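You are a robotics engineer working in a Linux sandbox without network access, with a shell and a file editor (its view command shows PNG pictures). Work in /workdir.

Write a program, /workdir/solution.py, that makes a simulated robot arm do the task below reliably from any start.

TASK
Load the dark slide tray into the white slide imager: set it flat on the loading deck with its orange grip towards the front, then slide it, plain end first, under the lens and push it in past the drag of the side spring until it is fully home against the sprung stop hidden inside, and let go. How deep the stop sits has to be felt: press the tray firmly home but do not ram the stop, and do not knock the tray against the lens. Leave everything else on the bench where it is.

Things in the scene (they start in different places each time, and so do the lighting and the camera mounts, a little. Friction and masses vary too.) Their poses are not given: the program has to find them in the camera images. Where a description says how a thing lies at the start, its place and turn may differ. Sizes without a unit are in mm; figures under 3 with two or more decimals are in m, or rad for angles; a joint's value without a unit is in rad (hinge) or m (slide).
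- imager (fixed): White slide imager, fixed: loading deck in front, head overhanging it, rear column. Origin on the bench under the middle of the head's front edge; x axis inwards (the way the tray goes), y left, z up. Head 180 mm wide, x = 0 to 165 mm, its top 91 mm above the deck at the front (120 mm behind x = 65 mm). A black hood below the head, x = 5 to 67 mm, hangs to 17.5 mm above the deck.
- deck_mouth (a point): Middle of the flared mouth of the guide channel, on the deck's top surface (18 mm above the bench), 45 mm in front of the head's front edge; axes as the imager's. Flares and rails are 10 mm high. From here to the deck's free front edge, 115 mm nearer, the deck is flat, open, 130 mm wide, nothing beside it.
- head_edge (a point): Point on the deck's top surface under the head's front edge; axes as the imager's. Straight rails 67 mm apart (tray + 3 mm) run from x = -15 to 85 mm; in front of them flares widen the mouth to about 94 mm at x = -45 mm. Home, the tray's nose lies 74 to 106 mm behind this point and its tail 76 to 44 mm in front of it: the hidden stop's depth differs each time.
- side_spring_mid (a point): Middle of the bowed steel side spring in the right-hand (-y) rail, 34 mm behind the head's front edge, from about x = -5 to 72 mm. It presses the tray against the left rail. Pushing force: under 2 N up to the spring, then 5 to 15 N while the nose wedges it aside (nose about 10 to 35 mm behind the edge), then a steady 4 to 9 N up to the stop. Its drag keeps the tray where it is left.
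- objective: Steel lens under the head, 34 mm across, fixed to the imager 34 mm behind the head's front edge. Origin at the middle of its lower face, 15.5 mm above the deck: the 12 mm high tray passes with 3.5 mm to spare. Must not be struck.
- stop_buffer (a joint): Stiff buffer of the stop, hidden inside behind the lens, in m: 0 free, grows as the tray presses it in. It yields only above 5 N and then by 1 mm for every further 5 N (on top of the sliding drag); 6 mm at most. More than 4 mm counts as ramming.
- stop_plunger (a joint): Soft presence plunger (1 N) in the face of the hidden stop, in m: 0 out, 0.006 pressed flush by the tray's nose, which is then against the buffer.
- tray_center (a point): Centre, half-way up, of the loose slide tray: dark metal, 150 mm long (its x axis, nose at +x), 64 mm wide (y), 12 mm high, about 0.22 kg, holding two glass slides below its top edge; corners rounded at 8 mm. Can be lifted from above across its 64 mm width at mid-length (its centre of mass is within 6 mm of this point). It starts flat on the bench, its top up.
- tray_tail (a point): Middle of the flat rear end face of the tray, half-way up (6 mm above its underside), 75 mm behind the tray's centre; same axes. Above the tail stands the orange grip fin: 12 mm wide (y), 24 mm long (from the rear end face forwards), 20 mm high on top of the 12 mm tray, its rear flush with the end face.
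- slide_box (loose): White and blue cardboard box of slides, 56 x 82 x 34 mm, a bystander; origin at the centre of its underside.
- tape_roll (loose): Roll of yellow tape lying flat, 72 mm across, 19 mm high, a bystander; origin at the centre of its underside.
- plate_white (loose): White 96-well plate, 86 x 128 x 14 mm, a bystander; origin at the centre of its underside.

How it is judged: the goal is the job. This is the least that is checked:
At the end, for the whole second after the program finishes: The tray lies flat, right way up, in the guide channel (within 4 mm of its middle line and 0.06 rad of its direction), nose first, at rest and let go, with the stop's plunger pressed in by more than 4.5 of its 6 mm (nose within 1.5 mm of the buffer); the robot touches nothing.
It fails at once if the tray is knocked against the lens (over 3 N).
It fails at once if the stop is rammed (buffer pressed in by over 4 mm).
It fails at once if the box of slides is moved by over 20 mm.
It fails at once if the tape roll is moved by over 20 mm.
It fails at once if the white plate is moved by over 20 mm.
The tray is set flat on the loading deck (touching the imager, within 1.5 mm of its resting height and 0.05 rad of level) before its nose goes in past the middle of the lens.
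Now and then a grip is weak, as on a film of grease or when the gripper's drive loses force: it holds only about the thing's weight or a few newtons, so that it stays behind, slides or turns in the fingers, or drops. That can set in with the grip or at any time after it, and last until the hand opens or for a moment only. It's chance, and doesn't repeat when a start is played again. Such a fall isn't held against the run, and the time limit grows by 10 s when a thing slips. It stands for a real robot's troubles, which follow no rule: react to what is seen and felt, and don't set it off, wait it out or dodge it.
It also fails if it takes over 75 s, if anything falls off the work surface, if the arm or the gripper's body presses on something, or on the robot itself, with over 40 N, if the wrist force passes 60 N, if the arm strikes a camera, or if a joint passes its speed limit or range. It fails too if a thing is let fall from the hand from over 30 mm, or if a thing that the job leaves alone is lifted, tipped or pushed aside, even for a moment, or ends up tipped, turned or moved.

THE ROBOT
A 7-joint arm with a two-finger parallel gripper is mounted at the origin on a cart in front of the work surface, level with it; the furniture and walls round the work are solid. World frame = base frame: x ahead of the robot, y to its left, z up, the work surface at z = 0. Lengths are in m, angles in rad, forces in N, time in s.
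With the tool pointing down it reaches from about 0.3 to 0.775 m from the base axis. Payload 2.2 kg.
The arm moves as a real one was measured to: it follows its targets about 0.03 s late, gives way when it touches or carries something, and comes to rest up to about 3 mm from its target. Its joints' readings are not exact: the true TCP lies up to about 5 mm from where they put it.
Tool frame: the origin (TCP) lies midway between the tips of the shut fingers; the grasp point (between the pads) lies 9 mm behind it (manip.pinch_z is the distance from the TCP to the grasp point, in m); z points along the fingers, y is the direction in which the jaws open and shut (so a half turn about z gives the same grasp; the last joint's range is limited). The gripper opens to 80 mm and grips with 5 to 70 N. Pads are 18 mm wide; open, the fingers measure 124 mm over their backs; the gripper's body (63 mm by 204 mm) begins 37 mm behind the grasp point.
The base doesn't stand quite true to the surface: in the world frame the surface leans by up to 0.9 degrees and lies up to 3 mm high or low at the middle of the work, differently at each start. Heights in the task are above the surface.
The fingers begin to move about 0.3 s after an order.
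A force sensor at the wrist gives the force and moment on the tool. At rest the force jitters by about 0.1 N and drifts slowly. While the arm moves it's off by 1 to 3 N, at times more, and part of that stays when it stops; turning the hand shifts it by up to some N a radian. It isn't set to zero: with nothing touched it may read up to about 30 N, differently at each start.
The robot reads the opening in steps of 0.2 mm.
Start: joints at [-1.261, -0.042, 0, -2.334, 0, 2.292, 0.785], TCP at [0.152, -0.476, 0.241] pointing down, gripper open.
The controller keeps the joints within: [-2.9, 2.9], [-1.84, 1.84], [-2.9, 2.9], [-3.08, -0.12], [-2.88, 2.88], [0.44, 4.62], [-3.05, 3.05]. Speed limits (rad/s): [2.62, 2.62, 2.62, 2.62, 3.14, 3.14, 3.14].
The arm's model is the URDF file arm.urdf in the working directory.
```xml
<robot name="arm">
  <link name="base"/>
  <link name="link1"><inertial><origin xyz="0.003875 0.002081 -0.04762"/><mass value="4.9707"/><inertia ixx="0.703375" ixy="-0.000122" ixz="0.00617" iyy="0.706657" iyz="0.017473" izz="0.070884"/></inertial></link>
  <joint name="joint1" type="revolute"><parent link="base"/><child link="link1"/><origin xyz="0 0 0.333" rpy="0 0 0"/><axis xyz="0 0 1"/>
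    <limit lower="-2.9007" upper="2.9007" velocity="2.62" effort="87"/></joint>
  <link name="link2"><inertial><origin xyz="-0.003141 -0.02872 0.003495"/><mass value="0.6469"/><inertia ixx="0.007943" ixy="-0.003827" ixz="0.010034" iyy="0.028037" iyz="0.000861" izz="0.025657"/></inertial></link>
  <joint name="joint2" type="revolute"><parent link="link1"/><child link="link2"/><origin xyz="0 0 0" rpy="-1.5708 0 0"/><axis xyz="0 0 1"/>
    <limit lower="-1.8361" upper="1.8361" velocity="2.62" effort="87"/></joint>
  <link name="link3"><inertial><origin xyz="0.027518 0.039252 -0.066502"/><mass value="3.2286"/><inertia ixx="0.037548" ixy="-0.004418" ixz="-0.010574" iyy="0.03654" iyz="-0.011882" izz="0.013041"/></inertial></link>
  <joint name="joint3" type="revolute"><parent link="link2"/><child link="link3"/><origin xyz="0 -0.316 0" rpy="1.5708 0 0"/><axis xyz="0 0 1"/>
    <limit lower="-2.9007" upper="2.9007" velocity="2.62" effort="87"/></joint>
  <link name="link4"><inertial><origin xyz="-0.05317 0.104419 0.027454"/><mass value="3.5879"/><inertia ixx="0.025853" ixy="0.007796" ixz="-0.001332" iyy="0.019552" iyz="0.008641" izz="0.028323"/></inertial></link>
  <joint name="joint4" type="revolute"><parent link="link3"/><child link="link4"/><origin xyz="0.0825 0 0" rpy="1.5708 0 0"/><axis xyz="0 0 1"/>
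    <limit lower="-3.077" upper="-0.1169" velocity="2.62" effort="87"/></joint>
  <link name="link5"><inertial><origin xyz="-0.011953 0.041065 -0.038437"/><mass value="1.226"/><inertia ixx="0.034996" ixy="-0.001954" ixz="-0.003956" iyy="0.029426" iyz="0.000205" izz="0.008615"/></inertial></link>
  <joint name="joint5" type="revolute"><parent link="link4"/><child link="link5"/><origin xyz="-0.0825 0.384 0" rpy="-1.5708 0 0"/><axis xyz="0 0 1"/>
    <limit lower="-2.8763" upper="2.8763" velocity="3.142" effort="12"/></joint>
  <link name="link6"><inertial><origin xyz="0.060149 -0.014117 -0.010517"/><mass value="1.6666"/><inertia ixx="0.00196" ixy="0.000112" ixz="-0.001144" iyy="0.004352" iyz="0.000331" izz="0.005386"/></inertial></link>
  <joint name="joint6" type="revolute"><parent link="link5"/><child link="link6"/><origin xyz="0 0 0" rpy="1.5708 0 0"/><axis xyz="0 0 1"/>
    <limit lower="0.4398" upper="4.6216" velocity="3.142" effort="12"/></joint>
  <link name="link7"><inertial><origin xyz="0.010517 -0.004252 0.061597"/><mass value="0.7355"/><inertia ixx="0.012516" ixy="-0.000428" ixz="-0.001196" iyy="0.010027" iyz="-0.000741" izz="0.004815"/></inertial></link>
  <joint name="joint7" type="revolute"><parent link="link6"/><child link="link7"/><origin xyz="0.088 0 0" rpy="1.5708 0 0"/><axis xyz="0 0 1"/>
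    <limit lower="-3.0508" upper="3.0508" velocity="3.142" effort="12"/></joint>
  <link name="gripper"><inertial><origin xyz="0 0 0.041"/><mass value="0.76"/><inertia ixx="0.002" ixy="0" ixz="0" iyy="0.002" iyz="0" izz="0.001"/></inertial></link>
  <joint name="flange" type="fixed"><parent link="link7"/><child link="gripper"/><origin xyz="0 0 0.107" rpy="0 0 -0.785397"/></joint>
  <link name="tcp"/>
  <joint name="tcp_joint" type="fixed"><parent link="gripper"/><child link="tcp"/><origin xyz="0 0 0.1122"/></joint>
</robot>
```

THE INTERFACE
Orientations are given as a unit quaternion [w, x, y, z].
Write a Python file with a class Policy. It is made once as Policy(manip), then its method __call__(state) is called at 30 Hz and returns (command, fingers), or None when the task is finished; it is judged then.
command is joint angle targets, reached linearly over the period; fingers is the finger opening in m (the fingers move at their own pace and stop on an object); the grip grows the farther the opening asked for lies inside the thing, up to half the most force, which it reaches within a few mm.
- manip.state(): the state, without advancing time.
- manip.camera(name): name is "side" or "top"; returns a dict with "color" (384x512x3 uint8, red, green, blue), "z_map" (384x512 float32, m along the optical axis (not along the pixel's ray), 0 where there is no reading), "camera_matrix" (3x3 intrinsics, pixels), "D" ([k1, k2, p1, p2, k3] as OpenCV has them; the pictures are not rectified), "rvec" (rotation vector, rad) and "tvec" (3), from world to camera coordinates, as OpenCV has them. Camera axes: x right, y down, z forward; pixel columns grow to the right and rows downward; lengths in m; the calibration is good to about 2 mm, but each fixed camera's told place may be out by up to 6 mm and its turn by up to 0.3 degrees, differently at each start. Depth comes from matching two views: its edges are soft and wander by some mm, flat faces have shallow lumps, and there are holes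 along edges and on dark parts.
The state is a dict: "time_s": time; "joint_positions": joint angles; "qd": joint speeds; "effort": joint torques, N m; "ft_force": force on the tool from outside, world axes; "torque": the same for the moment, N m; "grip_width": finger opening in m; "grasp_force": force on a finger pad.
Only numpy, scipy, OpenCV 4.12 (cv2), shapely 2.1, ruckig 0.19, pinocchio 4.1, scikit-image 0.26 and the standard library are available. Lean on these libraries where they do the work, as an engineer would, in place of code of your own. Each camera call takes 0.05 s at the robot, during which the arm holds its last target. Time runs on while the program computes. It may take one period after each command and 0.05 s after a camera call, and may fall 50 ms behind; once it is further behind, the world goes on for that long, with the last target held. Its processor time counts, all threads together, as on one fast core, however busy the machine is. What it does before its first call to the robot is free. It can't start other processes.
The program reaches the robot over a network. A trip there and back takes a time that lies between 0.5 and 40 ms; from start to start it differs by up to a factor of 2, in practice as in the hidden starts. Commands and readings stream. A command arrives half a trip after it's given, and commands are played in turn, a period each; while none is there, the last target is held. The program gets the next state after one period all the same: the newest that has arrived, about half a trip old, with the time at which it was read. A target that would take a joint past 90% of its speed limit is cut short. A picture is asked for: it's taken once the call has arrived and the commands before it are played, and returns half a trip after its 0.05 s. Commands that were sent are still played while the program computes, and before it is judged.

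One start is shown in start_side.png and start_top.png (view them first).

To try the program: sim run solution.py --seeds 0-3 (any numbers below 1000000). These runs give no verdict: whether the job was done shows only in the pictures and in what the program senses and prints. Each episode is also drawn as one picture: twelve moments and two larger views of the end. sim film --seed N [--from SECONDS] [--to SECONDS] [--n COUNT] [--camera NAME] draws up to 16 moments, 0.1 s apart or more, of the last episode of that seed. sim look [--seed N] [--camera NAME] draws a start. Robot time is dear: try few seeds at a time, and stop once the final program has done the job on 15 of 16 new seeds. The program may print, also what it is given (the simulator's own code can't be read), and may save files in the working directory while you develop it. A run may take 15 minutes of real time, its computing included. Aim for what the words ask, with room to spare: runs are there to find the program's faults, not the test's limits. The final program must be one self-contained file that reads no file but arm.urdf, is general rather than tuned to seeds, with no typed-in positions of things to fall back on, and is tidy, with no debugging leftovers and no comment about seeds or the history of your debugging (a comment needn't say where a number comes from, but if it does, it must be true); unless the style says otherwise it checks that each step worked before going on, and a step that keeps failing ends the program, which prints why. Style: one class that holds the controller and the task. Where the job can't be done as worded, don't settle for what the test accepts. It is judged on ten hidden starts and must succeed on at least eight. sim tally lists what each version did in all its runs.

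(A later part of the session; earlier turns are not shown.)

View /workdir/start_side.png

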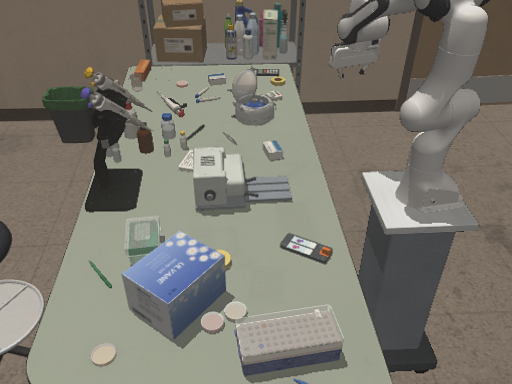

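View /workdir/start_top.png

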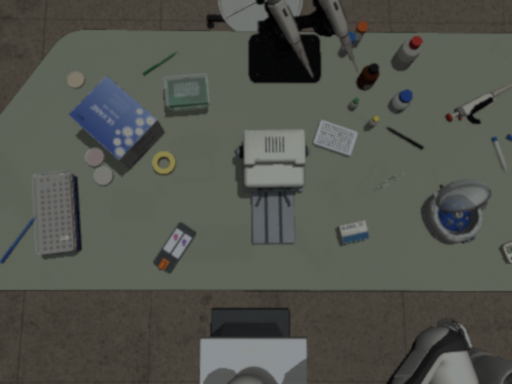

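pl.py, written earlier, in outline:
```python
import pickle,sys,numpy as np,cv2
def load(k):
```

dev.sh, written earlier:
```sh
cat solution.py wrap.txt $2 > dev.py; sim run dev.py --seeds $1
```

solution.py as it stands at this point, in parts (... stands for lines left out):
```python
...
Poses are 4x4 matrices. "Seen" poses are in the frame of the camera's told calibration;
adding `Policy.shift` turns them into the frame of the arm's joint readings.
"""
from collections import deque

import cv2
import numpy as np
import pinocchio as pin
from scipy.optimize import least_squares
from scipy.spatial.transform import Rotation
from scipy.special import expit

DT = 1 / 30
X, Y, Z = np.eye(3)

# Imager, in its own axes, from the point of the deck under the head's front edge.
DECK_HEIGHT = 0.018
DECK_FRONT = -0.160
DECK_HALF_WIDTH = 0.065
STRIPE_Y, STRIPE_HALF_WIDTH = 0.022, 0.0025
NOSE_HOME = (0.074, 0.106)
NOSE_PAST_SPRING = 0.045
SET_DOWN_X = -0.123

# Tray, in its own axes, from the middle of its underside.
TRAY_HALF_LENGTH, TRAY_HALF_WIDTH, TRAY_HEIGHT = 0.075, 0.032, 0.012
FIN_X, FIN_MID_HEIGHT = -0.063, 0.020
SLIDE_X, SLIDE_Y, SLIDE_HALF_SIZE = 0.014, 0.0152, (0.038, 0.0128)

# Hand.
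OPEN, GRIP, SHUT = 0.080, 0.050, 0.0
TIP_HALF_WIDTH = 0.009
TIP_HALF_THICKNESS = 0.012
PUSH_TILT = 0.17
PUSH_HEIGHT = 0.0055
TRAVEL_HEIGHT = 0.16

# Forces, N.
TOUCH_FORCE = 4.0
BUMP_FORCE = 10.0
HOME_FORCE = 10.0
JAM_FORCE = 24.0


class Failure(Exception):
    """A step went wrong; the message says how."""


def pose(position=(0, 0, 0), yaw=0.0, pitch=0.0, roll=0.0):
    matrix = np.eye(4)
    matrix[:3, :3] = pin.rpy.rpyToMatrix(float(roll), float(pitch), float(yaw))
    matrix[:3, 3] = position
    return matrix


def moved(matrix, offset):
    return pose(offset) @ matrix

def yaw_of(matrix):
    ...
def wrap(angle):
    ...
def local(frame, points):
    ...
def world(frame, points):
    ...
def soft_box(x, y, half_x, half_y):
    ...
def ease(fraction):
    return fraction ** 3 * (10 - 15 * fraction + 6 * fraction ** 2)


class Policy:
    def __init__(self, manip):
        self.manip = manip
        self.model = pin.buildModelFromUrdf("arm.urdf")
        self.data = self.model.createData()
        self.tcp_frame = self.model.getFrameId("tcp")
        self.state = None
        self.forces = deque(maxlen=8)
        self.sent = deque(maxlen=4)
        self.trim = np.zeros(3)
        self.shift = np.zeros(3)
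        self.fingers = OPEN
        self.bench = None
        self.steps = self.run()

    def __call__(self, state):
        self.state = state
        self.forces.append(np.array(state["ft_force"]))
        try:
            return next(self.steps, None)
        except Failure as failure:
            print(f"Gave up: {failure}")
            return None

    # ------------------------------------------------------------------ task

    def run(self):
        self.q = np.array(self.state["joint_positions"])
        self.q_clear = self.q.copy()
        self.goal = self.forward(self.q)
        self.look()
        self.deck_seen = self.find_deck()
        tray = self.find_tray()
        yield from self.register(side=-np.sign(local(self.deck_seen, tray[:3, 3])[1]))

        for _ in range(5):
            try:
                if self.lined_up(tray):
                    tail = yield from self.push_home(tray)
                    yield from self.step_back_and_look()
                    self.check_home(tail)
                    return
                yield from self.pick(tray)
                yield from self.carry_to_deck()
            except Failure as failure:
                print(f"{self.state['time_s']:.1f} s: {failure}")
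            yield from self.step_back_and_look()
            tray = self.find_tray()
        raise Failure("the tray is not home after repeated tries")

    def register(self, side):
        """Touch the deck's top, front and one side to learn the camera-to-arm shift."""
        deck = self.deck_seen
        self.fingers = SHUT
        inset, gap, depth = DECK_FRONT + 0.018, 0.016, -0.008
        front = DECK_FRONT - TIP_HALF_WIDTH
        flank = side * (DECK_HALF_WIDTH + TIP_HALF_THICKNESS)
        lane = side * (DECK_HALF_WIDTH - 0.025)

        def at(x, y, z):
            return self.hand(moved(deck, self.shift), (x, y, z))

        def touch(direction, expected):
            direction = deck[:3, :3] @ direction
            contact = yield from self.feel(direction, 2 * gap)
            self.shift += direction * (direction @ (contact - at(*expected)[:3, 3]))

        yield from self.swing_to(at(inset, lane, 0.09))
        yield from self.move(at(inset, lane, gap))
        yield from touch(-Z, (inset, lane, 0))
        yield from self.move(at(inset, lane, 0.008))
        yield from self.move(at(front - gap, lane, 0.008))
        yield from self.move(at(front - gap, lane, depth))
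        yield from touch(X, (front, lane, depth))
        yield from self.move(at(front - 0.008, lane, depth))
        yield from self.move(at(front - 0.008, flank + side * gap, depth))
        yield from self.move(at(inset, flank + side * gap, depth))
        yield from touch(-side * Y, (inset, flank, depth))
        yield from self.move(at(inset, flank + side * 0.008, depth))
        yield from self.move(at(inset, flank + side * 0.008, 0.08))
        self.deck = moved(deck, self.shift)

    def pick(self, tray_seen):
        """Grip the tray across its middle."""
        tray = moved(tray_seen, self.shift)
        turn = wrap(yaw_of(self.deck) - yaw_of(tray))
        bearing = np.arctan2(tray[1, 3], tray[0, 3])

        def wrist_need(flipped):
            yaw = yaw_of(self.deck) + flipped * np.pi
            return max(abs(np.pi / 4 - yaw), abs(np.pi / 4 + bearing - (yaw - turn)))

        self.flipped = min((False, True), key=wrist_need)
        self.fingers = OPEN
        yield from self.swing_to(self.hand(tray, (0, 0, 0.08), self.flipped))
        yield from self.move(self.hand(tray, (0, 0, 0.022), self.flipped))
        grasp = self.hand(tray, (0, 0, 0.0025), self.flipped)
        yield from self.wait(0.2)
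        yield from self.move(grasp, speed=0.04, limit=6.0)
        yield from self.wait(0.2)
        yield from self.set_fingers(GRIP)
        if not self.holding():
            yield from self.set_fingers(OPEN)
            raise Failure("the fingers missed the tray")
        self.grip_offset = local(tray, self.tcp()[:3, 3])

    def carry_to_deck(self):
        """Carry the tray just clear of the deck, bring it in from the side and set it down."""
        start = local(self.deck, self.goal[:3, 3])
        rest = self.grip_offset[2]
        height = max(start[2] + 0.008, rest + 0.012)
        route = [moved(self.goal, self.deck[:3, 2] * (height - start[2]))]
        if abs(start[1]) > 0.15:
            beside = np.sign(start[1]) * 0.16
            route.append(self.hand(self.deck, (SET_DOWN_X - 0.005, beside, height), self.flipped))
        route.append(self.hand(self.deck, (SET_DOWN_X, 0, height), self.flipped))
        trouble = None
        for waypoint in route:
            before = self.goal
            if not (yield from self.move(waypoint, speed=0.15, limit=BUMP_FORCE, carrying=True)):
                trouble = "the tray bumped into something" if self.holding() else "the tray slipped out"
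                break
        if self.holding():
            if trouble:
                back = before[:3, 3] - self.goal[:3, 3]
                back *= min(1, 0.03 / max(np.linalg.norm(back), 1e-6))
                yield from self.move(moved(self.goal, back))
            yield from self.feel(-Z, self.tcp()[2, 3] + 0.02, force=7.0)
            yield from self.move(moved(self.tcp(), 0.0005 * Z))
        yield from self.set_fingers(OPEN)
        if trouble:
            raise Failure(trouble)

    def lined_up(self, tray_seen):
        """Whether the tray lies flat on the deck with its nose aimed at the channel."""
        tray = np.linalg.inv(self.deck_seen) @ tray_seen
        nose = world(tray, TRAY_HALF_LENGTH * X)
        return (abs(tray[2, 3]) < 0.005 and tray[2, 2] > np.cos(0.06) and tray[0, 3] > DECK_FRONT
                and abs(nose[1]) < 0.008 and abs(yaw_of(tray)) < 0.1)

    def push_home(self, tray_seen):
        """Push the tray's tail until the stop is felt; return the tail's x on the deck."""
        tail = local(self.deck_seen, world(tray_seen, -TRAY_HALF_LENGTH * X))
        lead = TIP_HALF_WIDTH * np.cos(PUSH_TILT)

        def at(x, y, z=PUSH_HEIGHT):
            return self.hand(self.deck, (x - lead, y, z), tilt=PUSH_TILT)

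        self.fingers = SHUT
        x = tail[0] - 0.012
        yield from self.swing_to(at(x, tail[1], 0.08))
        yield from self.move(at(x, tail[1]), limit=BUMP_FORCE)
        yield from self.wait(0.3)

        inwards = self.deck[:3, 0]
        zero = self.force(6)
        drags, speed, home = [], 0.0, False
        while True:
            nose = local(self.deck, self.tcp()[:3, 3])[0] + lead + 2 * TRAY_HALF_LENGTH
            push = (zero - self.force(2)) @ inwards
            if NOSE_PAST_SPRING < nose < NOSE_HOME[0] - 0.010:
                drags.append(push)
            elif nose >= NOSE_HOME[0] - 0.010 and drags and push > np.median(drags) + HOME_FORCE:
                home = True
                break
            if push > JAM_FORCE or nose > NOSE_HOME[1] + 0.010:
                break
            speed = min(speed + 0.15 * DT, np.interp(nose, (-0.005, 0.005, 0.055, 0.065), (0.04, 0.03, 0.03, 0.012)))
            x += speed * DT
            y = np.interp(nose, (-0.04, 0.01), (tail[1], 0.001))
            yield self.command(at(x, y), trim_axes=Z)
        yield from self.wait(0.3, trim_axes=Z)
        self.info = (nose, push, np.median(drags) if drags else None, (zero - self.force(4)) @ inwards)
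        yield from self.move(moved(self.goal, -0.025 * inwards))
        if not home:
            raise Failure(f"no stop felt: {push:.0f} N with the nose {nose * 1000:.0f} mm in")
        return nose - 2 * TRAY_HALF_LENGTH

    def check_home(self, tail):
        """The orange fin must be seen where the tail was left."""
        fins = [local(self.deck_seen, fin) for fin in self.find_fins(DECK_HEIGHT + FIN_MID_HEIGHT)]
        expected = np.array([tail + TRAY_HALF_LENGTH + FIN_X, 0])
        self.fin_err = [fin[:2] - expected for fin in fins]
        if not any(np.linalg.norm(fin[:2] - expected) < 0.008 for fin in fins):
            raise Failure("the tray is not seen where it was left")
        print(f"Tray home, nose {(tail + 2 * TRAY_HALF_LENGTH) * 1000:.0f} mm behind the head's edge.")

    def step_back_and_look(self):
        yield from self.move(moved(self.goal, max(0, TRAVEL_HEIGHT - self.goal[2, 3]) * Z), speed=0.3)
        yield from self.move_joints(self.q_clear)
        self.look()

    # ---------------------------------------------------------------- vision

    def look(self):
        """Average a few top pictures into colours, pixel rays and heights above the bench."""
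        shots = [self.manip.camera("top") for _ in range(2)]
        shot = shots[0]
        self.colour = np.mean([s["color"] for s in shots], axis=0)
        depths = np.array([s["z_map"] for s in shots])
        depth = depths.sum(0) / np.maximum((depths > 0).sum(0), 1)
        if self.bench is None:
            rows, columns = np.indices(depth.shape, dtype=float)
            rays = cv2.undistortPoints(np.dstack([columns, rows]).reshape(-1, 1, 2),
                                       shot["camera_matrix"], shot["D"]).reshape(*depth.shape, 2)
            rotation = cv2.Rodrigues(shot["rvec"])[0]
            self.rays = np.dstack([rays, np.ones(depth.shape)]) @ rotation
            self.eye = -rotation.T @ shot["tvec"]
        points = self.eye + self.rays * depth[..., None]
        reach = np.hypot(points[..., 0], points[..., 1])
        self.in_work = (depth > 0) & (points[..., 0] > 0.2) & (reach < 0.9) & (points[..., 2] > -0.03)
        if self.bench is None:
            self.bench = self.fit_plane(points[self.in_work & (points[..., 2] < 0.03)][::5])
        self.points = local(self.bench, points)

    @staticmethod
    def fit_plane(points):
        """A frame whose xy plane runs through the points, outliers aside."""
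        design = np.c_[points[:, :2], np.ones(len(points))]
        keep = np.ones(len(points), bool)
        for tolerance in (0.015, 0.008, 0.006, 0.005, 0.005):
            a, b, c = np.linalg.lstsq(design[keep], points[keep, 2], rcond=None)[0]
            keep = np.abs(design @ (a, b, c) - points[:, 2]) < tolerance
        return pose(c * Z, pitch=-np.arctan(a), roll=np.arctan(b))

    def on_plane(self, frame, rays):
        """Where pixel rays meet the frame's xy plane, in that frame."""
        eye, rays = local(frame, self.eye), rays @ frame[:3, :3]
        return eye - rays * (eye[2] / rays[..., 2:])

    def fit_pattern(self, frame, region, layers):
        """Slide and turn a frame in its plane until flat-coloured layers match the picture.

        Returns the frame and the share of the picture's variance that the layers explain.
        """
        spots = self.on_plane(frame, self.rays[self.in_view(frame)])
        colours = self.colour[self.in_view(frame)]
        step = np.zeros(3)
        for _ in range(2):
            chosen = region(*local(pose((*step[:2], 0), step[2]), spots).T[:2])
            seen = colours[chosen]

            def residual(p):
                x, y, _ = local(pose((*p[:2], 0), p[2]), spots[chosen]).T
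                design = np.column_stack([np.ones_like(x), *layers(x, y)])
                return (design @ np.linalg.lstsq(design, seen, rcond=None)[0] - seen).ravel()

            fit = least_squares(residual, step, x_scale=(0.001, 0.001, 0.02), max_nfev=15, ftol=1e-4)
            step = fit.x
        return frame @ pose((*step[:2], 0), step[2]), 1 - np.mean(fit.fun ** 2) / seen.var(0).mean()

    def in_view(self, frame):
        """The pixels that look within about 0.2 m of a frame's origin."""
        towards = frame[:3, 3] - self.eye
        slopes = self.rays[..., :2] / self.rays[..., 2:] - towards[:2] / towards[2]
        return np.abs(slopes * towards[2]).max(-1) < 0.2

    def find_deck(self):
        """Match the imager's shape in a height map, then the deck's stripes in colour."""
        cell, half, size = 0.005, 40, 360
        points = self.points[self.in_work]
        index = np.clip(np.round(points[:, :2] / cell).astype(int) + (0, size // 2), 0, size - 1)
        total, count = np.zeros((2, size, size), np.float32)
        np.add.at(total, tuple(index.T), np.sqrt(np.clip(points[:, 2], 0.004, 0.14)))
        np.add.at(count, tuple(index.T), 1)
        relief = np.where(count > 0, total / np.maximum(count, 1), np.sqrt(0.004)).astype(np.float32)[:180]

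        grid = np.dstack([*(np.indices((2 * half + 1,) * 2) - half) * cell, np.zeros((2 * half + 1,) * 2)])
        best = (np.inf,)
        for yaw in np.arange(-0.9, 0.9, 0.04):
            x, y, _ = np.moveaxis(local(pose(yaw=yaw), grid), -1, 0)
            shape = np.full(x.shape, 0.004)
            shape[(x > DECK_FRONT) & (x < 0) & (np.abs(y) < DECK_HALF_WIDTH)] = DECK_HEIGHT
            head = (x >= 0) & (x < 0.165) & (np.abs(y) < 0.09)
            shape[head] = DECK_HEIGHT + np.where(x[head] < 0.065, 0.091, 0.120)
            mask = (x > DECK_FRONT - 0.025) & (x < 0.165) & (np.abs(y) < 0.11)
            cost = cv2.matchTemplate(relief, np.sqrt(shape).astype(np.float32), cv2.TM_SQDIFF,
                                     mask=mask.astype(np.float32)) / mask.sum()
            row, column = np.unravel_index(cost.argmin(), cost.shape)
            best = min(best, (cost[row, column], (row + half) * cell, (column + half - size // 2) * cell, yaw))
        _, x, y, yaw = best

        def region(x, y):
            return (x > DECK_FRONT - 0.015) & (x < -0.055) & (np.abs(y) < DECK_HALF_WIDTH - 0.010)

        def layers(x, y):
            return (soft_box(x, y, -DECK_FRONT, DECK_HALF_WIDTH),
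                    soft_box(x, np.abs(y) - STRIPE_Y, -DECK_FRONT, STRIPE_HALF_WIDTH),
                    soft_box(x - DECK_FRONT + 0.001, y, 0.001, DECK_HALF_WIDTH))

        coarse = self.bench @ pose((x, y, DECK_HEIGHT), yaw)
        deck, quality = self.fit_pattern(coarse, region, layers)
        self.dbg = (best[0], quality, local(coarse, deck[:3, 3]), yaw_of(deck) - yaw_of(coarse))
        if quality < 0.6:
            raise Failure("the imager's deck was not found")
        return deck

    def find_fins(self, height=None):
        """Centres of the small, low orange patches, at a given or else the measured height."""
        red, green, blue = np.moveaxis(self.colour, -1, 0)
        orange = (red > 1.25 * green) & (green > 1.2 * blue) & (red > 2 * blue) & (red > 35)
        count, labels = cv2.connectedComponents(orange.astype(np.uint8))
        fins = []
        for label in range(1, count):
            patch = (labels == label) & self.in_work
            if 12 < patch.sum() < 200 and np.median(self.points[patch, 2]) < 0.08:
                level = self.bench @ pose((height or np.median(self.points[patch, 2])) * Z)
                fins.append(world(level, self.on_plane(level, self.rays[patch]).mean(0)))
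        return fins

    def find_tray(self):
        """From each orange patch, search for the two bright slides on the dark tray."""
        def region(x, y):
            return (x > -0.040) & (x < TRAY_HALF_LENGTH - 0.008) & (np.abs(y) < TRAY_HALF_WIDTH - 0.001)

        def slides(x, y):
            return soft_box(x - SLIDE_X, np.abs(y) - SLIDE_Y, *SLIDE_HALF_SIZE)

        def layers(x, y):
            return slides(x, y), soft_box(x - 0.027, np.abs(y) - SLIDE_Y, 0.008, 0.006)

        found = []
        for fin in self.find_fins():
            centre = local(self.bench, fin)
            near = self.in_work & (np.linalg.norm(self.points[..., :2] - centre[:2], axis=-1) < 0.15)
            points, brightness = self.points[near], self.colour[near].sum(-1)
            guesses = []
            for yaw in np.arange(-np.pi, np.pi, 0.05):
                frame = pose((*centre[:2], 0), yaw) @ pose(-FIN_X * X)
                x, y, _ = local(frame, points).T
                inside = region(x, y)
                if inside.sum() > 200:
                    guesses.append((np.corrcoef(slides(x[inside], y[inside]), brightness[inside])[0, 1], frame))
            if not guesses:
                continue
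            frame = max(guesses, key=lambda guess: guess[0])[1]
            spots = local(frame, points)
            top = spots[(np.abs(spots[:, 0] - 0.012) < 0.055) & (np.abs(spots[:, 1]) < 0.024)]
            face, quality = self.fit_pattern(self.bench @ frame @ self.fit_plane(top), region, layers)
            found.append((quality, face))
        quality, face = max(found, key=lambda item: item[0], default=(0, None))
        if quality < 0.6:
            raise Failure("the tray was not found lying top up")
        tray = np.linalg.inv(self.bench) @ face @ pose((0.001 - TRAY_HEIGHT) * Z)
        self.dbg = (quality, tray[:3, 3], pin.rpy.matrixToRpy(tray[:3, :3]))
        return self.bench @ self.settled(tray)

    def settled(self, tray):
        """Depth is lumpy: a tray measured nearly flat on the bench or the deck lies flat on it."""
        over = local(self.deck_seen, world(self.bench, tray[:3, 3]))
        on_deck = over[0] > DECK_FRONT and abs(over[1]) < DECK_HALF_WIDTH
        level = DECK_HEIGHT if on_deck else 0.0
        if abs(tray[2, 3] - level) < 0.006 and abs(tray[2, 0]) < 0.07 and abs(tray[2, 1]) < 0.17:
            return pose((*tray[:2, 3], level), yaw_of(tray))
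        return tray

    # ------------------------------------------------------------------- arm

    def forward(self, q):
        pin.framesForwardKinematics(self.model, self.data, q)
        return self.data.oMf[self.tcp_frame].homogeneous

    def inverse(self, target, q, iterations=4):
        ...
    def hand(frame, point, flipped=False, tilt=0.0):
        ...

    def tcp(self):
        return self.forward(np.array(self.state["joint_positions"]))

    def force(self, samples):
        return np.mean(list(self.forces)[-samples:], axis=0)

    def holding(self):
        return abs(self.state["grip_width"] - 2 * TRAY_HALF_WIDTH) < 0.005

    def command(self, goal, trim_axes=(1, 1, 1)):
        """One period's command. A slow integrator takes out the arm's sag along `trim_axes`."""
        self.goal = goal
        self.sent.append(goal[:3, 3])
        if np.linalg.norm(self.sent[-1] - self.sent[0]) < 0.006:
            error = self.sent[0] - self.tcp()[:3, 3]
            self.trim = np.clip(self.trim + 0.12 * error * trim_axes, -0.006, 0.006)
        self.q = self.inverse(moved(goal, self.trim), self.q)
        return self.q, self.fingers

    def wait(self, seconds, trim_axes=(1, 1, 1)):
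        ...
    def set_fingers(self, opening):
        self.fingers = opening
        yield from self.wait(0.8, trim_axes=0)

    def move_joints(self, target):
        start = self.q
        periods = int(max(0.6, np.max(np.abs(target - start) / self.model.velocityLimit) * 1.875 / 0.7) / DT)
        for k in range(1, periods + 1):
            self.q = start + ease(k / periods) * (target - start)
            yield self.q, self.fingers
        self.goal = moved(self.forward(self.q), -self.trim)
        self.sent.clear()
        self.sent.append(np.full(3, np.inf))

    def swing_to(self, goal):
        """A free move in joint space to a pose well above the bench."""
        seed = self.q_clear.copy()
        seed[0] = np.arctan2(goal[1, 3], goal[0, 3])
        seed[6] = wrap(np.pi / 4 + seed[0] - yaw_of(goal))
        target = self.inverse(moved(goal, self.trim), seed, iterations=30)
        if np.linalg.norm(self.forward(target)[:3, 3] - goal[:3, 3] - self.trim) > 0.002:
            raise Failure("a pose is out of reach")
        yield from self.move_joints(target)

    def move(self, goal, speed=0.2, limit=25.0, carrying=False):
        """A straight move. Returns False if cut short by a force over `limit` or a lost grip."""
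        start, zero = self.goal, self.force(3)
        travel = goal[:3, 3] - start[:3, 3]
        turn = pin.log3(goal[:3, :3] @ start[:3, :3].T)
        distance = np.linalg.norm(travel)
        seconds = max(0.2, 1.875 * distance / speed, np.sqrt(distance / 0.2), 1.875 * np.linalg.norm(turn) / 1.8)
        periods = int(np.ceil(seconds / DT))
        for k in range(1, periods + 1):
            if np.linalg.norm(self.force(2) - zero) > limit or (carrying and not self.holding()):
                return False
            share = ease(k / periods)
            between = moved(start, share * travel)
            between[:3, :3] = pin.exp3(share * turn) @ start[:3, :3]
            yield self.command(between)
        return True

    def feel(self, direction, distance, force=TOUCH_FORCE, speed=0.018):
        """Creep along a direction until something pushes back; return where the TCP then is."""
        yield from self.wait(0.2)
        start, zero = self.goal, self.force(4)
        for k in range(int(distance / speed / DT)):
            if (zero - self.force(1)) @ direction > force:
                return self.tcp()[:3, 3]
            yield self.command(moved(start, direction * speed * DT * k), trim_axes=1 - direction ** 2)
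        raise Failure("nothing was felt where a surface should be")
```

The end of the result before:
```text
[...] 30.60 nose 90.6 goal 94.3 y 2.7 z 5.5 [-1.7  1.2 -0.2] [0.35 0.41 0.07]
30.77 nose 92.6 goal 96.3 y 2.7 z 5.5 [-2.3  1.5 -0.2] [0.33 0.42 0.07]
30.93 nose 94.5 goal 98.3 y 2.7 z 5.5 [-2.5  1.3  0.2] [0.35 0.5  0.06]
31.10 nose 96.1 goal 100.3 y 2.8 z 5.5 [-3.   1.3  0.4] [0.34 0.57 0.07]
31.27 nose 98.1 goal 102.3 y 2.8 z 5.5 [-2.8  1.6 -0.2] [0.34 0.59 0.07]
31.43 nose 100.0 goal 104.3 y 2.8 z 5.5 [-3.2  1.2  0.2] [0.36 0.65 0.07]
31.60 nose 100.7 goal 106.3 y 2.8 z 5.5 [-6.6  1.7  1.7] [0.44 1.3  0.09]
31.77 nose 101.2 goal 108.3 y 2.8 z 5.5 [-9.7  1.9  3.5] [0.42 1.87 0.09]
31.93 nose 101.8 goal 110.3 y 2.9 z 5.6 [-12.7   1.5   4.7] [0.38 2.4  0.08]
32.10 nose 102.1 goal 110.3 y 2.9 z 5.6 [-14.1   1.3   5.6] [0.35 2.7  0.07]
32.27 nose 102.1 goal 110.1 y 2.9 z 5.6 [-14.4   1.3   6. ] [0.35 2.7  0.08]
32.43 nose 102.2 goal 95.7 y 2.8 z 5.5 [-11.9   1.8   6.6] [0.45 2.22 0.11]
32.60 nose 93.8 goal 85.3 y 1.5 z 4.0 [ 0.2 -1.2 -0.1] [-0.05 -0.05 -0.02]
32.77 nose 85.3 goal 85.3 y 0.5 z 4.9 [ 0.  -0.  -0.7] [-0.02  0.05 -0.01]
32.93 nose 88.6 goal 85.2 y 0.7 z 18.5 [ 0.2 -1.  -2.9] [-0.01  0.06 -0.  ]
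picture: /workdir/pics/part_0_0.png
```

```bash
cd /workdir; cat > ed.py <<'E'
s=open('solution.py').read()
a=s.index('    def run(self):');b=s.index('    # ---------------------------------------------------------------- vision')
s=s[:a]+'''    def run(self):
        self.q = np.array(self.state["joint_positions"])
        self.q_clear = self.q.copy()
        self.goal = self.forward(self.q)
        self.look()
        self.deck_seen = self.find_deck()
        tray = self.find_tray()
        yield from self.register(side=-np.sign(local(self.deck_seen, tray[:3, 3])[1]))
        tray = yield from self.load(tray)
        yield from self.insert(local(self.deck_seen, world(tray, -TRAY_HALF_LENGTH * X)))

    def register(self, side):
        """Touch the deck's top, front and one side to learn the camera-to-arm shift."""
        deck = self.deck_seen
        inset, gap, depth = DECK_FRONT + 0.022, 0.016, -0.008
        front = DECK_FRONT - TIP_HALF_WIDTH
        flank = side * (DECK_HALF_WIDTH + TIP_HALF_THICKNESS)
        lane = side * (DECK_HALF_WIDTH - 0.025)

        def at(x, y, z):
            return self.hand(moved(deck, self.shift), (x, y, z))

        def go(*point):
            if not (yield from self.move(at(*point))):
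                raise Failure("the hand met something unexpected near the deck")

        def touch(direction, expected):
            direction = deck[:3, :3] @ direction
            contact = yield from self.feel(direction, 2 * gap)
            self.shift += direction * (direction @ (contact - at(*expected)[:3, 3]))
            yield from self.move(moved(self.goal, -0.009 * direction), limit=np.inf)

        self.fingers = SHUT
        yield from self.swing_over(at(inset, lane, gap))
        yield from go(inset, lane, gap)
        yield from touch(-Z, (inset, lane, 0))
        yield from go(front - gap, lane, 0.008)
        yield from go(front - gap, lane, depth)
        yield from touch(X, (front, lane, depth))
        yield from go(front - 0.008, flank + side * gap, depth)
        yield from go(inset, flank + side * gap, depth)
        yield from touch(-side * Y, (inset, flank, depth))
        self.deck = moved(deck, self.shift)

    def load(self, tray_seen):
        """Get the tray flat on the deck and aimed at the channel; return its seen pose."""
        for _ in range(5):
            tray = moved(tray_seen, self.shift)
            try:
                if self.hemmed_in(tray):
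                    yield from self.pull_clear(tray)
                else:
                    flipped = yield from self.pick(tray)
                    yield from self.carry_to_deck(tray, flipped)
            except Failure as failure:
                self.report(failure)
            if self.fingers != OPEN:
                yield from self.set_fingers(OPEN)
            yield from self.step_back_and_look()
            tray_seen = self.find_tray()
            if self.lined_up(tray_seen):
                return tray_seen
            self.report("the tray is not yet lined up on the deck")
        raise Failure("the tray could not be set on the deck")

    def insert(self, tail):
        """Push the tray home, and confirm by eye that it stayed where the stop was felt."""
        for _ in range(3):
            felt = yield from self.push_home(tail)
            yield from self.step_back_and_look()
            tail = self.find_tail()
            if felt is not None and abs(tail[0] - felt) < 0.006 and abs(tail[1]) < 0.006:
                self.report(f"tray home, nose {(felt + 2 * TRAY_HALF_LENGTH) * 1000:.0f} mm in")
                return
            self.report("the tray is not home yet")
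        raise Failure("the tray could not be pushed home")

    def hemmed_in(self, tray):
        """Whether the deck stands where an open finger would go beside the tray."""
        tips = [(x, side * y, GRIP_HEIGHT) for x in (-0.012, 0.012) for y in (0.04, 0.058) for side in (-1, 1)]
        x, y, z = local(self.deck, world(tray, tips)).T
        return np.any((x > DECK_FRONT) & (np.abs(y) < DECK_HALF_WIDTH) & (z < -0.004))

    def pull_clear(self, tray):
        """Drag the tray away from the deck by its fin."""
        fin = world(tray, (FIN_X, 0, FIN_MID_HEIGHT))
        fin[2] = max(fin[2], self.deck[2, 3] + 0.005)
        flipped = abs(wrap(yaw_of(tray))) > np.pi / 2
        yield from self.grip(self.hand(pose(fin, yaw_of(tray)), (0, 0, 0), flipped), FIN_WIDTH)
        y = local(self.deck, tray[:3, 3])[1]
        pull = self.deck[:3, 1] * (np.sign(y) * BESIDE_DECK_Y - y)
        if not (yield from self.move(moved(self.goal, pull), speed=0.12, limit=BUMP_FORCE)):
            raise Failure("the tray caught on something")

    def pick(self, tray):
        """Grip the tray across its middle, the way round that leaves the wrist room to turn it."""
        turn = wrap(yaw_of(self.deck) - yaw_of(tray))
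        bearing = np.arctan2(tray[1, 3], tray[0, 3])

        def wrist_need(flipped):
            at_deck = WRIST_ZERO - yaw_of(self.deck) - flipped * np.pi
            return max(abs(at_deck), abs(at_deck + bearing + turn))

        flipped = min((False, True), key=wrist_need)
        yield from self.grip(self.hand(tray, (0, 0, GRIP_HEIGHT), flipped), 2 * TRAY_HALF_WIDTH)
        return flipped

    def grip(self, grasp, width):
        """Come down on a grasp with the hand open and close on something `width` wide."""
        above = grasp @ pose(-0.022 * Z)
        yield from self.swing_over(above, fingers=OPEN)
        if not (yield from self.move(above)):
            raise Failure("the hand met something above the tray")
        yield from self.wait(0.2)
        if not (yield from self.move(grasp, speed=0.04, limit=6.0)):
            yield from self.move(moved(self.tcp(), 0.001 * Z))
        yield from self.set_fingers(max(width - SQUEEZE, SHUT))
        if not self.holding(width):
            raise Failure("the fingers missed the tray")

    def carry_to_deck(self, tray, flipped):
        """Carry the tray just clear of the deck, bring it in from the side and set it down."""
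        start = local(self.deck, self.tcp()[:3, 3])
        stops = [(SET_DOWN_X, 0)]
        if abs(start[1]) > BESIDE_DECK_Y - 0.01:
            stops.insert(0, (SET_DOWN_X, np.sign(start[1]) * BESIDE_DECK_Y))
        clear = max(0, self.tallest_on_route(tray, [start[:2], *stops])) + CARRY_CLEARANCE
        height = clear + local(tray, self.tcp()[:3, 3])[2]
        lifted = self.deck @ pose((*start[:2], height), yaw_of(tray) - yaw_of(self.deck))
        route = [self.hand(lifted, (0, 0, 0), flipped)]
        route += [self.hand(self.deck, (*stop, height), flipped) for stop in stops]

        width = 2 * TRAY_HALF_WIDTH
        for waypoint in route:
            came_from = self.goal[:3, 3]
            if (yield from self.move(waypoint, speed=0.18, limit=BUMP_FORCE, held_width=width)):
                continue
            if not self.holding(width):
                raise Failure("the tray slipped out of the fingers")
            back = came_from - self.goal[:3, 3]
            yield from self.move(moved(self.goal, back * min(1, 0.05 / (np.linalg.norm(back) + 1e-9))),
                                 limit=np.inf)
            yield from self.set_down()
            raise Failure("the tray bumped into something")
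        yield from self.set_down()

    def set_down(self):
        """Lower the tray until it bears on something, then take the load off."""
        yield from self.feel(-Z, self.goal[2, 3] + 0.02, force=SET_DOWN_FORCE)
        yield from self.move(moved(self.tcp(), 0.0005 * Z), limit=np.inf)

    def lined_up(self, tray_seen):
        """Whether the tray lies flat on the deck with its nose aimed at the channel."""
        tray = np.linalg.inv(self.deck_seen) @ tray_seen
        nose = world(tray, TRAY_HALF_LENGTH * X)
        return (abs(tray[2, 3]) < 0.005 and tray[2, 2] > np.cos(0.06) and tray[0, 3] > DECK_FRONT + 0.01
                and abs(nose[1]) < 0.008 and abs(yaw_of(tray)) < 0.1)

    def push_home(self, tail):
        """Push the tray's tail inwards. Returns the tail's x at the stop, or None if none is felt.

        The hand leans back, so that only its tips meet the tail, low down, and its body keeps
        clear of the head. The stop is a rise in force over the drag measured past the spring.
        """
        lead = TIP_HALF_WIDTH * np.cos(PUSH_TILT)
        inwards = self.deck[:3, 0]

        def at(x, y):
            return self.hand(self.deck, (x - lead, y, PUSH_HEIGHT), tilt=PUSH_TILT)

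        x = tail[0] - 0.012
        yield from self.swing_over(at(x, tail[1]), fingers=SHUT)
        for lift, speed in ((0.03, 0.25), (0, 0.06)):
            if not (yield from self.move(moved(at(x, tail[1]), lift * Z), speed, limit=BUMP_FORCE)):
                self.report("the fingers met something behind the tray")
                return None
        yield from self.wait(0.3)

        zero, drags, speed, felt = self.force(6), [], 0.0, None
        while True:
            reached = local(self.deck, self.tcp()[:3, 3])[0] + lead
            nose = reached + 2 * TRAY_HALF_LENGTH
            push = (zero - self.force(2)) @ inwards
            if nose > NOSE_HOME[0] - 0.008:
                if push > (np.median(drags) if drags else USUAL_DRAG) + HOME_FORCE:
                    felt = reached
                    break
            elif nose > NOSE_PAST_SPRING and reached > tail[0] + 0.003:
                drags.append(push)
            if push > JAM_FORCE or nose > NOSE_HOME[1] + 0.010:
                self.report(f"no stop felt: {push:.0f} N with the nose {nose * 1000:.0f} mm in")
                break
            speed = min(speed + 0.1 * DT, np.interp(nose, (-0.005, 0.005, 0.052, 0.064), (0.04, 0.03, 0.03, 0.012)))
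            x += speed * DT
            yield self.command(at(x, np.interp(nose, (-0.04, 0.03), (tail[1], HOME_Y))), trim_axes=Z)
        yield from self.wait(0.2, trim_axes=Z)
        yield from self.move(moved(self.goal, -0.025 * inwards), limit=np.inf)
        return felt

    def step_back_and_look(self):
        """Go back to the start pose, where the arm hides nothing from the top camera."""
        yield from self.rise()
        yield from self.move_joints(self.q_clear)
        self.look()

    def report(self, message):
        print(f"{self.state['time_s']:.1f} s: {message}")

'''+s[b:]
a=s.index('    def settled(');b=s.index('    # ------------------------------------------------------------------- arm')
s=s[:b]+'''    def find_tail(self):
        """The tail of a tray that lies in the channel, in the imager's axes, from its fin."""
        for fin in self.find_fins(DECK_HEIGHT + FIN_MID_HEIGHT):
            x, y, _ = local(self.deck_seen, fin)
            if DECK_FRONT - 0.06 < x < 0 and abs(y) < 0.02:
                return np.array([x - FIN_X - TRAY_HALF_LENGTH, y])
        raise Failure("the tray's fin is not seen in line with the channel")

    def tallest_on_route(self, tray, route):
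        """Height above the deck of the tallest bystander that the carried tray will pass over."""
        heights = cv2.medianBlur(np.where(self.in_work, self.points[..., 2], 0).astype(np.float32), 5)
        tall = self.in_work & (heights > DECK_HEIGHT)
        points = world(self.bench, self.points[tall]) + self.shift
        x, y, _ = local(self.deck, points).T
        own = np.all(np.abs(local(tray, points)[:, :2]) < (TRAY_HALF_LENGTH + 0.015, TRAY_HALF_WIDTH + 0.015), 1)
        swept = shapely.LineString(route).buffer(np.hypot(TRAY_HALF_LENGTH, TRAY_HALF_WIDTH) + 0.005)
        passed = shapely.contains_xy(swept, x, y) & ~own & (np.abs(y) > IMAGER_HALF_WIDTH)
        return heights[tall][passed].max(initial=0) - DECK_HEIGHT

'''+s[b:]
def R(a,b):
    global s
    assert s.count(a)==1,a
    s=s.replace(a,b)
R('import pinocchio as pin\n','import pinocchio as pin\nimport shapely\n')
R('from scipy.spatial.transform import Rotation\n','')
a=s.index('# Imager, in');b=s.index('class Failure')
s=s[:a]+'''# Imager, in its own axes, from the point of the deck under the head's front edge.
DECK_HEIGHT = 0.018
DECK_FRONT = -0.160
DECK_HALF_WIDTH = 0.065
IMAGER_HALF_WIDTH = 0.115                      # knobs included
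STRIPE_Y, STRIPE_HALF_WIDTH = 0.022, 0.0025    # the two dark stripes along the deck
NOSE_PAST_SPRING = 0.042                       # the drag is steady from here on
NOSE_HOME = (0.074, 0.106)
HOME_Y = 0.0015                                # the spring holds the tray against the left rail
SET_DOWN_X = -0.123                            # tray's middle: well on the deck, nose short of the flares
BESIDE_DECK_Y = 0.16                           # the tray can turn here without crossing the deck

# Tray, in its own axes, from the middle of its underside.
TRAY_HALF_LENGTH, TRAY_HALF_WIDTH, TRAY_HEIGHT = 0.075, 0.032, 0.012
FIN_X, FIN_MID_HEIGHT, FIN_WIDTH = -0.063, 0.020, 0.012
SLIDE_X, SLIDE_Y, SLIDE_HALF_SIZE = 0.014, 0.0152, (0.038, 0.0128)

# Hand.
OPEN, SHUT, SQUEEZE = 0.080, 0.0, 0.014
TIP_HALF_WIDTH = 0.009
TIP_HALF_THICKNESS = 0.0135                    # of the shut fingers, 8 mm up from their tips
WRIST_ZERO = np.pi / 4                         # last joint with the tool's x along the arm
GRIP_HEIGHT = 0.0025                           # tips above the tray's underside
CARRY_CLEARANCE = 0.012
PUSH_HEIGHT, PUSH_TILT = 0.0055, 0.17
TRAVEL_HEIGHT = 0.17                           # tips clear of the imager's top

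# Forces, N.
TOUCH_FORCE = 3.5
SET_DOWN_FORCE = 7.0
BUMP_FORCE = 10.0
USUAL_DRAG = 5.0
HOME_FORCE = 10.0                              # over the drag: presses the buffer in by about 1 mm
JAM_FORCE = 24.0


'''+s[b:]
R('''    def holding(self):
        return abs(self.state["grip_width"] - 2 * TRAY_HALF_WIDTH) < 0.005''','''    def holding(self, width):
        return abs(self.state["grip_width"] - width) < 0.005''')
R('''        self.fingers = opening
        yield from self.wait(0.8, trim_axes=0)''','''        travel = abs(opening - self.state["grip_width"])
        self.fingers = opening
        yield from self.wait(0.5 + travel / 0.08, trim_axes=0)''')
R("max(0.6, np.max(np.abs(target - start) / self.model.velocityLimit) * 1.875 / 0.7)","max(0.8, 1.875 * np.max(np.abs(target - start) / self.model.velocityLimit) / 0.6)")
R('''        self.sent.clear()
        self.sent.append(np.full(3, np.inf))
''','''        self.sent.clear()
''')
R("        if np.linalg.norm(self.sent[-1] - self.sent[0]) < 0.006:","        if len(self.sent) == self.sent.maxlen and np.linalg.norm(self.sent[-1] - self.sent[0]) < 0.006:")
R('''    def swing_to(self, goal):
        """A free move in joint space to a pose well above the bench."""
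''','''    def rise(self):
        if self.goal[2, 3] < TRAVEL_HEIGHT:
            yield from self.move(moved(self.goal, (TRAVEL_HEIGHT - self.goal[2, 3]) * Z), limit=np.inf)

    def swing_over(self, below, fingers):
        """Travel, clear of everything on the bench, to above a pose."""
        yield from self.rise()
        self.fingers = fingers
        goal = moved(below, (TRAVEL_HEIGHT - below[2, 3]) * Z)
''')
R('''        self.fingers = SHUT
        yield from self.swing_over(at(inset, lane, gap))''','''        yield from self.swing_over(at(inset, lane, gap), fingers=SHUT)''')
R("wrap(np.pi / 4 + seed[0]","wrap(WRIST_ZERO + seed[0]")
R("def move(self, goal, speed=0.2, limit=25.0, carrying=False):","def move(self, goal, speed=0.28, limit=20.0, held_width=None):")
R("        seconds = max(0.2, 1.875 * distance / speed, np.sqrt(distance / 0.2), 1.875 * np.linalg.norm(turn) / 1.8)\n",
"        unshaken = np.interp(distance, (0.008, 0.03), (0.4, 0.8))    # any quicker and the arm rings\n        seconds = max(unshaken, 1.875 * distance / speed, 1.875 * np.linalg.norm(turn) / 1.8)\n")
R("(carrying and not self.holding())","(held_width and not self.holding(held_width))")
R("speed=0.018","speed=0.012")
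R("        self.dbg = (best[0], quality, local(coarse, deck[:3, 3]), yaw_of(deck) - yaw_of(coarse))\n","")
R("        self.dbg = (quality, tray[:3, 3], pin.rpy.matrixToRpy(tray[:3, :3]))\n","")
open('solution.py','w').write(s)
E
python3 ed.py; sed -i "s/,'info',getattr(s,'info',None),getattr(s,'fin_err',None))/)/" wrap.txt
cat >> wrap.txt <<'E'
    def find_tail(s):
        t=super().find_tail(); print('  seen nose %.1f y %.1f'%(t[0]*1e3+150,t[1]*1e3)); return t
    def tallest_on_route(s,*a):
        h=super().tallest_on_route(*a)
        if h>0: print('  tallest',h)
        return h
E
time sh dev.sh 1-4
```

```text
seed 1: ran (48.08 s, 1.1 s of it while the program computed)
  peaks (forces smoothed over 0.04 s; joint_speed as a share of its limit): {'wrist_N': 20.94, 'joint_speed': 0.98}
  printed:
      t=0.0 tray in deck [-133.1 -239.6  -18. ] [0.    0.    2.959]
      t=32.8 tray in deck [-125.     0.7    0. ] [ 0.  0. -0.]
      seen nose 85.3 y 1.1
    46.6 s: tray home, nose 86 mm in
      log 2 shift [ 2.6 -3.  -0.3]
seed 2: ran (44.08 s, 0.52 s of it while the program computed)
  peaks (forces smoothed over 0.04 s; joint_speed as a share of its limit): {'wrist_N': 17.51, 'joint_speed': 0.62}
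  printed:
      t=0.0 tray in deck [-170.5  278.4  -18. ] [0.    0.    1.656]
      t=27.7 tray in deck [-122.3   -0.8    0. ] [ 0.     0.    -0.002]
      seen nose 94.5 y 0.8
    42.6 s: tray home, nose 95 mm in
      log 3 shift [-6.1  1.6 -5.2]
seed 3: ran (42.04 s, 0.46 s of it while the program computed)
  peaks (forces smoothed over 0.04 s; joint_speed as a share of its limit): {'wrist_N': 6.62, 'joint_speed': 0.63}
  printed:
      t=0.0 tray in deck [-94.9 219.2 -18. ] [-0.    -0.     2.416]
    21.5 s: the tray slipped out of the fingers
      t=25.3 tray in deck [-102.1  206.5  -18. ] [-0.    -0.     1.941]
    25.3 s: the tray is not yet lined up on the deck
      t=40.5 tray in deck [-121.7   -0.9    0. ] [ 0.     0.    -0.009]
    Gave up: a pose is out of reach
      log 1 shift [-1.   7.7 -8.6]
seed 4: ran (43.4 s, 0.92 s of it while the program computed)
  peaks (forces smoothed over 0.04 s; joint_speed as a share of its limit): {'wrist_N': 18.85, 'joint_speed': 0.64}
  printed:
      t=0.0 tray in deck [-162.2 -314.8  -18. ] [-0.     0.     0.004]
      t=27.5 tray in deck [-117.6    1.7   -0. ] [ 0.     0.    -0.003]
      seen nose 95.1 y 1.1
    41.9 s: tray home, nose 96 mm in
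      log 4 shift [4.6 3.2 1.7]
seed 1 drawn, picture: /workdir/pics/film_13_1.png
seed 2 drawn, picture: /workdir/pics/film_13_2.png
seed 3 drawn, picture: /workdir/pics/film_13_3.png
seed 4 drawn, picture: /workdir/pics/film_13_4.png
4 run

real	2m22.726s
user	0m0.092s
sys	0m0.032s
```

```bash
cd /workdir; cat > t.py <<'E'
from pl import *
import solution as S
np.set_printoptions(precision=3,suppress=True,linewidth=160)
a=load(2);lim=np.array([2.62]*4+[3.14]*3);r=abs(a['qd'])/lim;i=r.max(1).argmax()
for j in range(i-8,i+6):print(a['t'][j].round(3),a['n'][j],r[j],a['d']['log'][j]['q'])
p=S.Policy(None)
for x in(.28,.30,.32,.34):
  for z in(.023,.08,.17):
    for tilt in (0,.1,.17):
        g=p.hand(S.pose((x,0,z)),(0,0,0),tilt=tilt);q=p.inverse(g,np.array([0,-.04,0,-2.33,0,2.29,.785]),30);print(x,z,tilt,q[[1,3,5]],np.linalg.norm(p.forward(q)[:3,3]-g[:3,3]).round(4))
E
python3 t.py; python3 pl.py 1 12 32
```

View /workdir/a.png

```text
35.042 insert/push_home/move [0.031 0.425 0.    0.021 0.102 0.337 0.078] [ 0.143  0.023 -0.    -2.897  0.128  3.078  0.639]
35.075 insert/push_home/move [0.041 0.419 0.    0.034 0.142 0.324 0.109] [ 0.154  0.054 -0.    -2.892  0.171  3.103  0.607]
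35.108 insert/push_home/move [0.058 0.404 0.    0.046 0.205 0.303 0.156] [ 0.171  0.083 -0.    -2.885  0.238  3.125  0.557]
35.142 insert/push_home/move [0.086 0.381 0.    0.058 0.307 0.274 0.234] [ 0.197  0.108 -0.    -2.876  0.341  3.142  0.478]
35.175 insert/push_home/move [0.13  0.35  0.    0.071 0.471 0.238 0.361] [ 0.229  0.132 -0.    -2.862  0.475  3.153  0.376]
35.208 insert/push_home/move [0.189 0.308 0.    0.086 0.69  0.192 0.529] [ 0.257  0.151  0.    -2.847  0.602  3.159  0.277]
35.242 insert/push_home/move [0.242 0.253 0.    0.106 0.867 0.135 0.664] [ 0.277  0.166  0.    -2.833  0.696  3.161  0.202]
35.275 insert/push_home/move [0.276 0.193 0.    0.126 0.96  0.074 0.733] [ 0.289  0.176  0.    -2.824  0.757  3.163  0.153]
35.308 insert/push_home/move [0.286 0.143 0.001 0.141 0.982 0.021 0.749] [ 0.293  0.18   0.    -2.82   0.775  3.163  0.14 ]
35.342 insert/push_home/move [0.278 0.113 0.    0.149 0.957 0.    0.731] [ 0.295  0.181  0.    -2.819  0.778  3.164  0.138]
35.375 insert/push_home/move [0.243 0.095 0.    0.141 0.821 0.007 0.624] [ 0.294  0.18  -0.    -2.82   0.775  3.164  0.141]
35.408 insert/push_home/move [0.17  0.068 0.    0.103 0.497 0.008 0.366] [ 0.294  0.18  -0.    -2.82   0.772  3.164  0.143]
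35.442 insert/push_home/move [0.082 0.033 0.    0.05  0.159 0.003 0.1  ] [ 0.293  0.18   0.    -2.821  0.774  3.163  0.14 ]
35.475 insert/push_home/move [0.006 0.    0.    0.002 0.042 0.    0.037] [ 0.293  0.18   0.    -2.82   0.782  3.163  0.133]
0.28 0.023 0 [ 0.168 -3.037  3.206] 0.0002
0.28 0.023 0.1 [ 0.209 -3.037  3.392] 0.0281
0.28 0.023 0.17 [ 0.252 -3.037  3.531] 0.0433
0.28 0.08 0 [-0.163 -3.037  2.93 ] 0.0349
0.28 0.08 0.1 [-0.182 -3.037  3.077] 0.0764
0.28 0.08 0.17 [-0.193 -3.037  3.182] 0.1053
0.28 0.17 0 [-0.601 -3.037  2.475] 0.0237
0.28 0.17 0.1 [-0.692 -3.037  2.562] 0.0719
0.28 0.17 0.17 [-0.78  -3.037  2.605] 0.11
0.3 0.023 0 [ 0.186 -2.982  3.168] 0.0
0.3 0.023 0.1 [ 0.223 -3.028  3.35 ] 0.0
0.3 0.023 0.17 [ 0.263 -3.037  3.486] 0.0102
0.3 0.08 0 [-0.108 -3.03   2.922] 0.0
0.3 0.08 0.1 [-0.109 -3.037  3.082] 0.0338
0.3 0.08 0.17 [-0.103 -3.037  3.198] 0.059
0.3 0.17 0 [-0.511 -3.016  2.505] 0.0
0.3 0.17 0.1 [-0.57  -3.037  2.618] 0.0319
0.3 0.17 0.17 [-0.62  -3.037  2.691] 0.0653
0.32 0.023 0 [ 0.207 -2.925  3.131] 0.0
0.32 0.023 0.1 [ 0.236 -2.973  3.309] 0.0
0.32 0.023 0.17 [ 0.27  -3.001  3.441] 0.0
0.32 0.08 0 [-0.063 -2.97   2.907] 0.0
0.32 0.08 0.1 [-0.06  -3.029  3.069] 0.0
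0.32 0.08 0.17 [-0.047 -3.037  3.19 ] 0.0187
0.32 0.17 0 [-0.433 -2.957  2.524] 0.0
0.32 0.17 0.1 [-0.48  -3.028  2.648] 0.0
0.32 0.17 0.17 [-0.509 -3.037  2.737] 0.0247
0.34 0.023 0 [ 0.229 -2.867  3.096] 0.0
0.34 0.023 0.1 [ 0.252 -2.917  3.269] 0.0
0.34 0.023 0.17 [ 0.281 -2.947  3.397] 0.0
0.34 0.08 0 [-0.019 -2.909  2.89 ] 0.0
0.34 0.08 0.1 [-0.019 -2.969  3.05 ] 0.0
0.34 0.08 0.17 [-0.007 -3.007  3.17 ] 0.0
0.34 0.17 0 [-0.362 -2.897  2.535] 0.0
0.34 0.17 0.1 [-0.403 -2.968  2.664] 0.0
0.34 0.17 0.17 [-0.426 -3.016  2.76 ] 0.0
```

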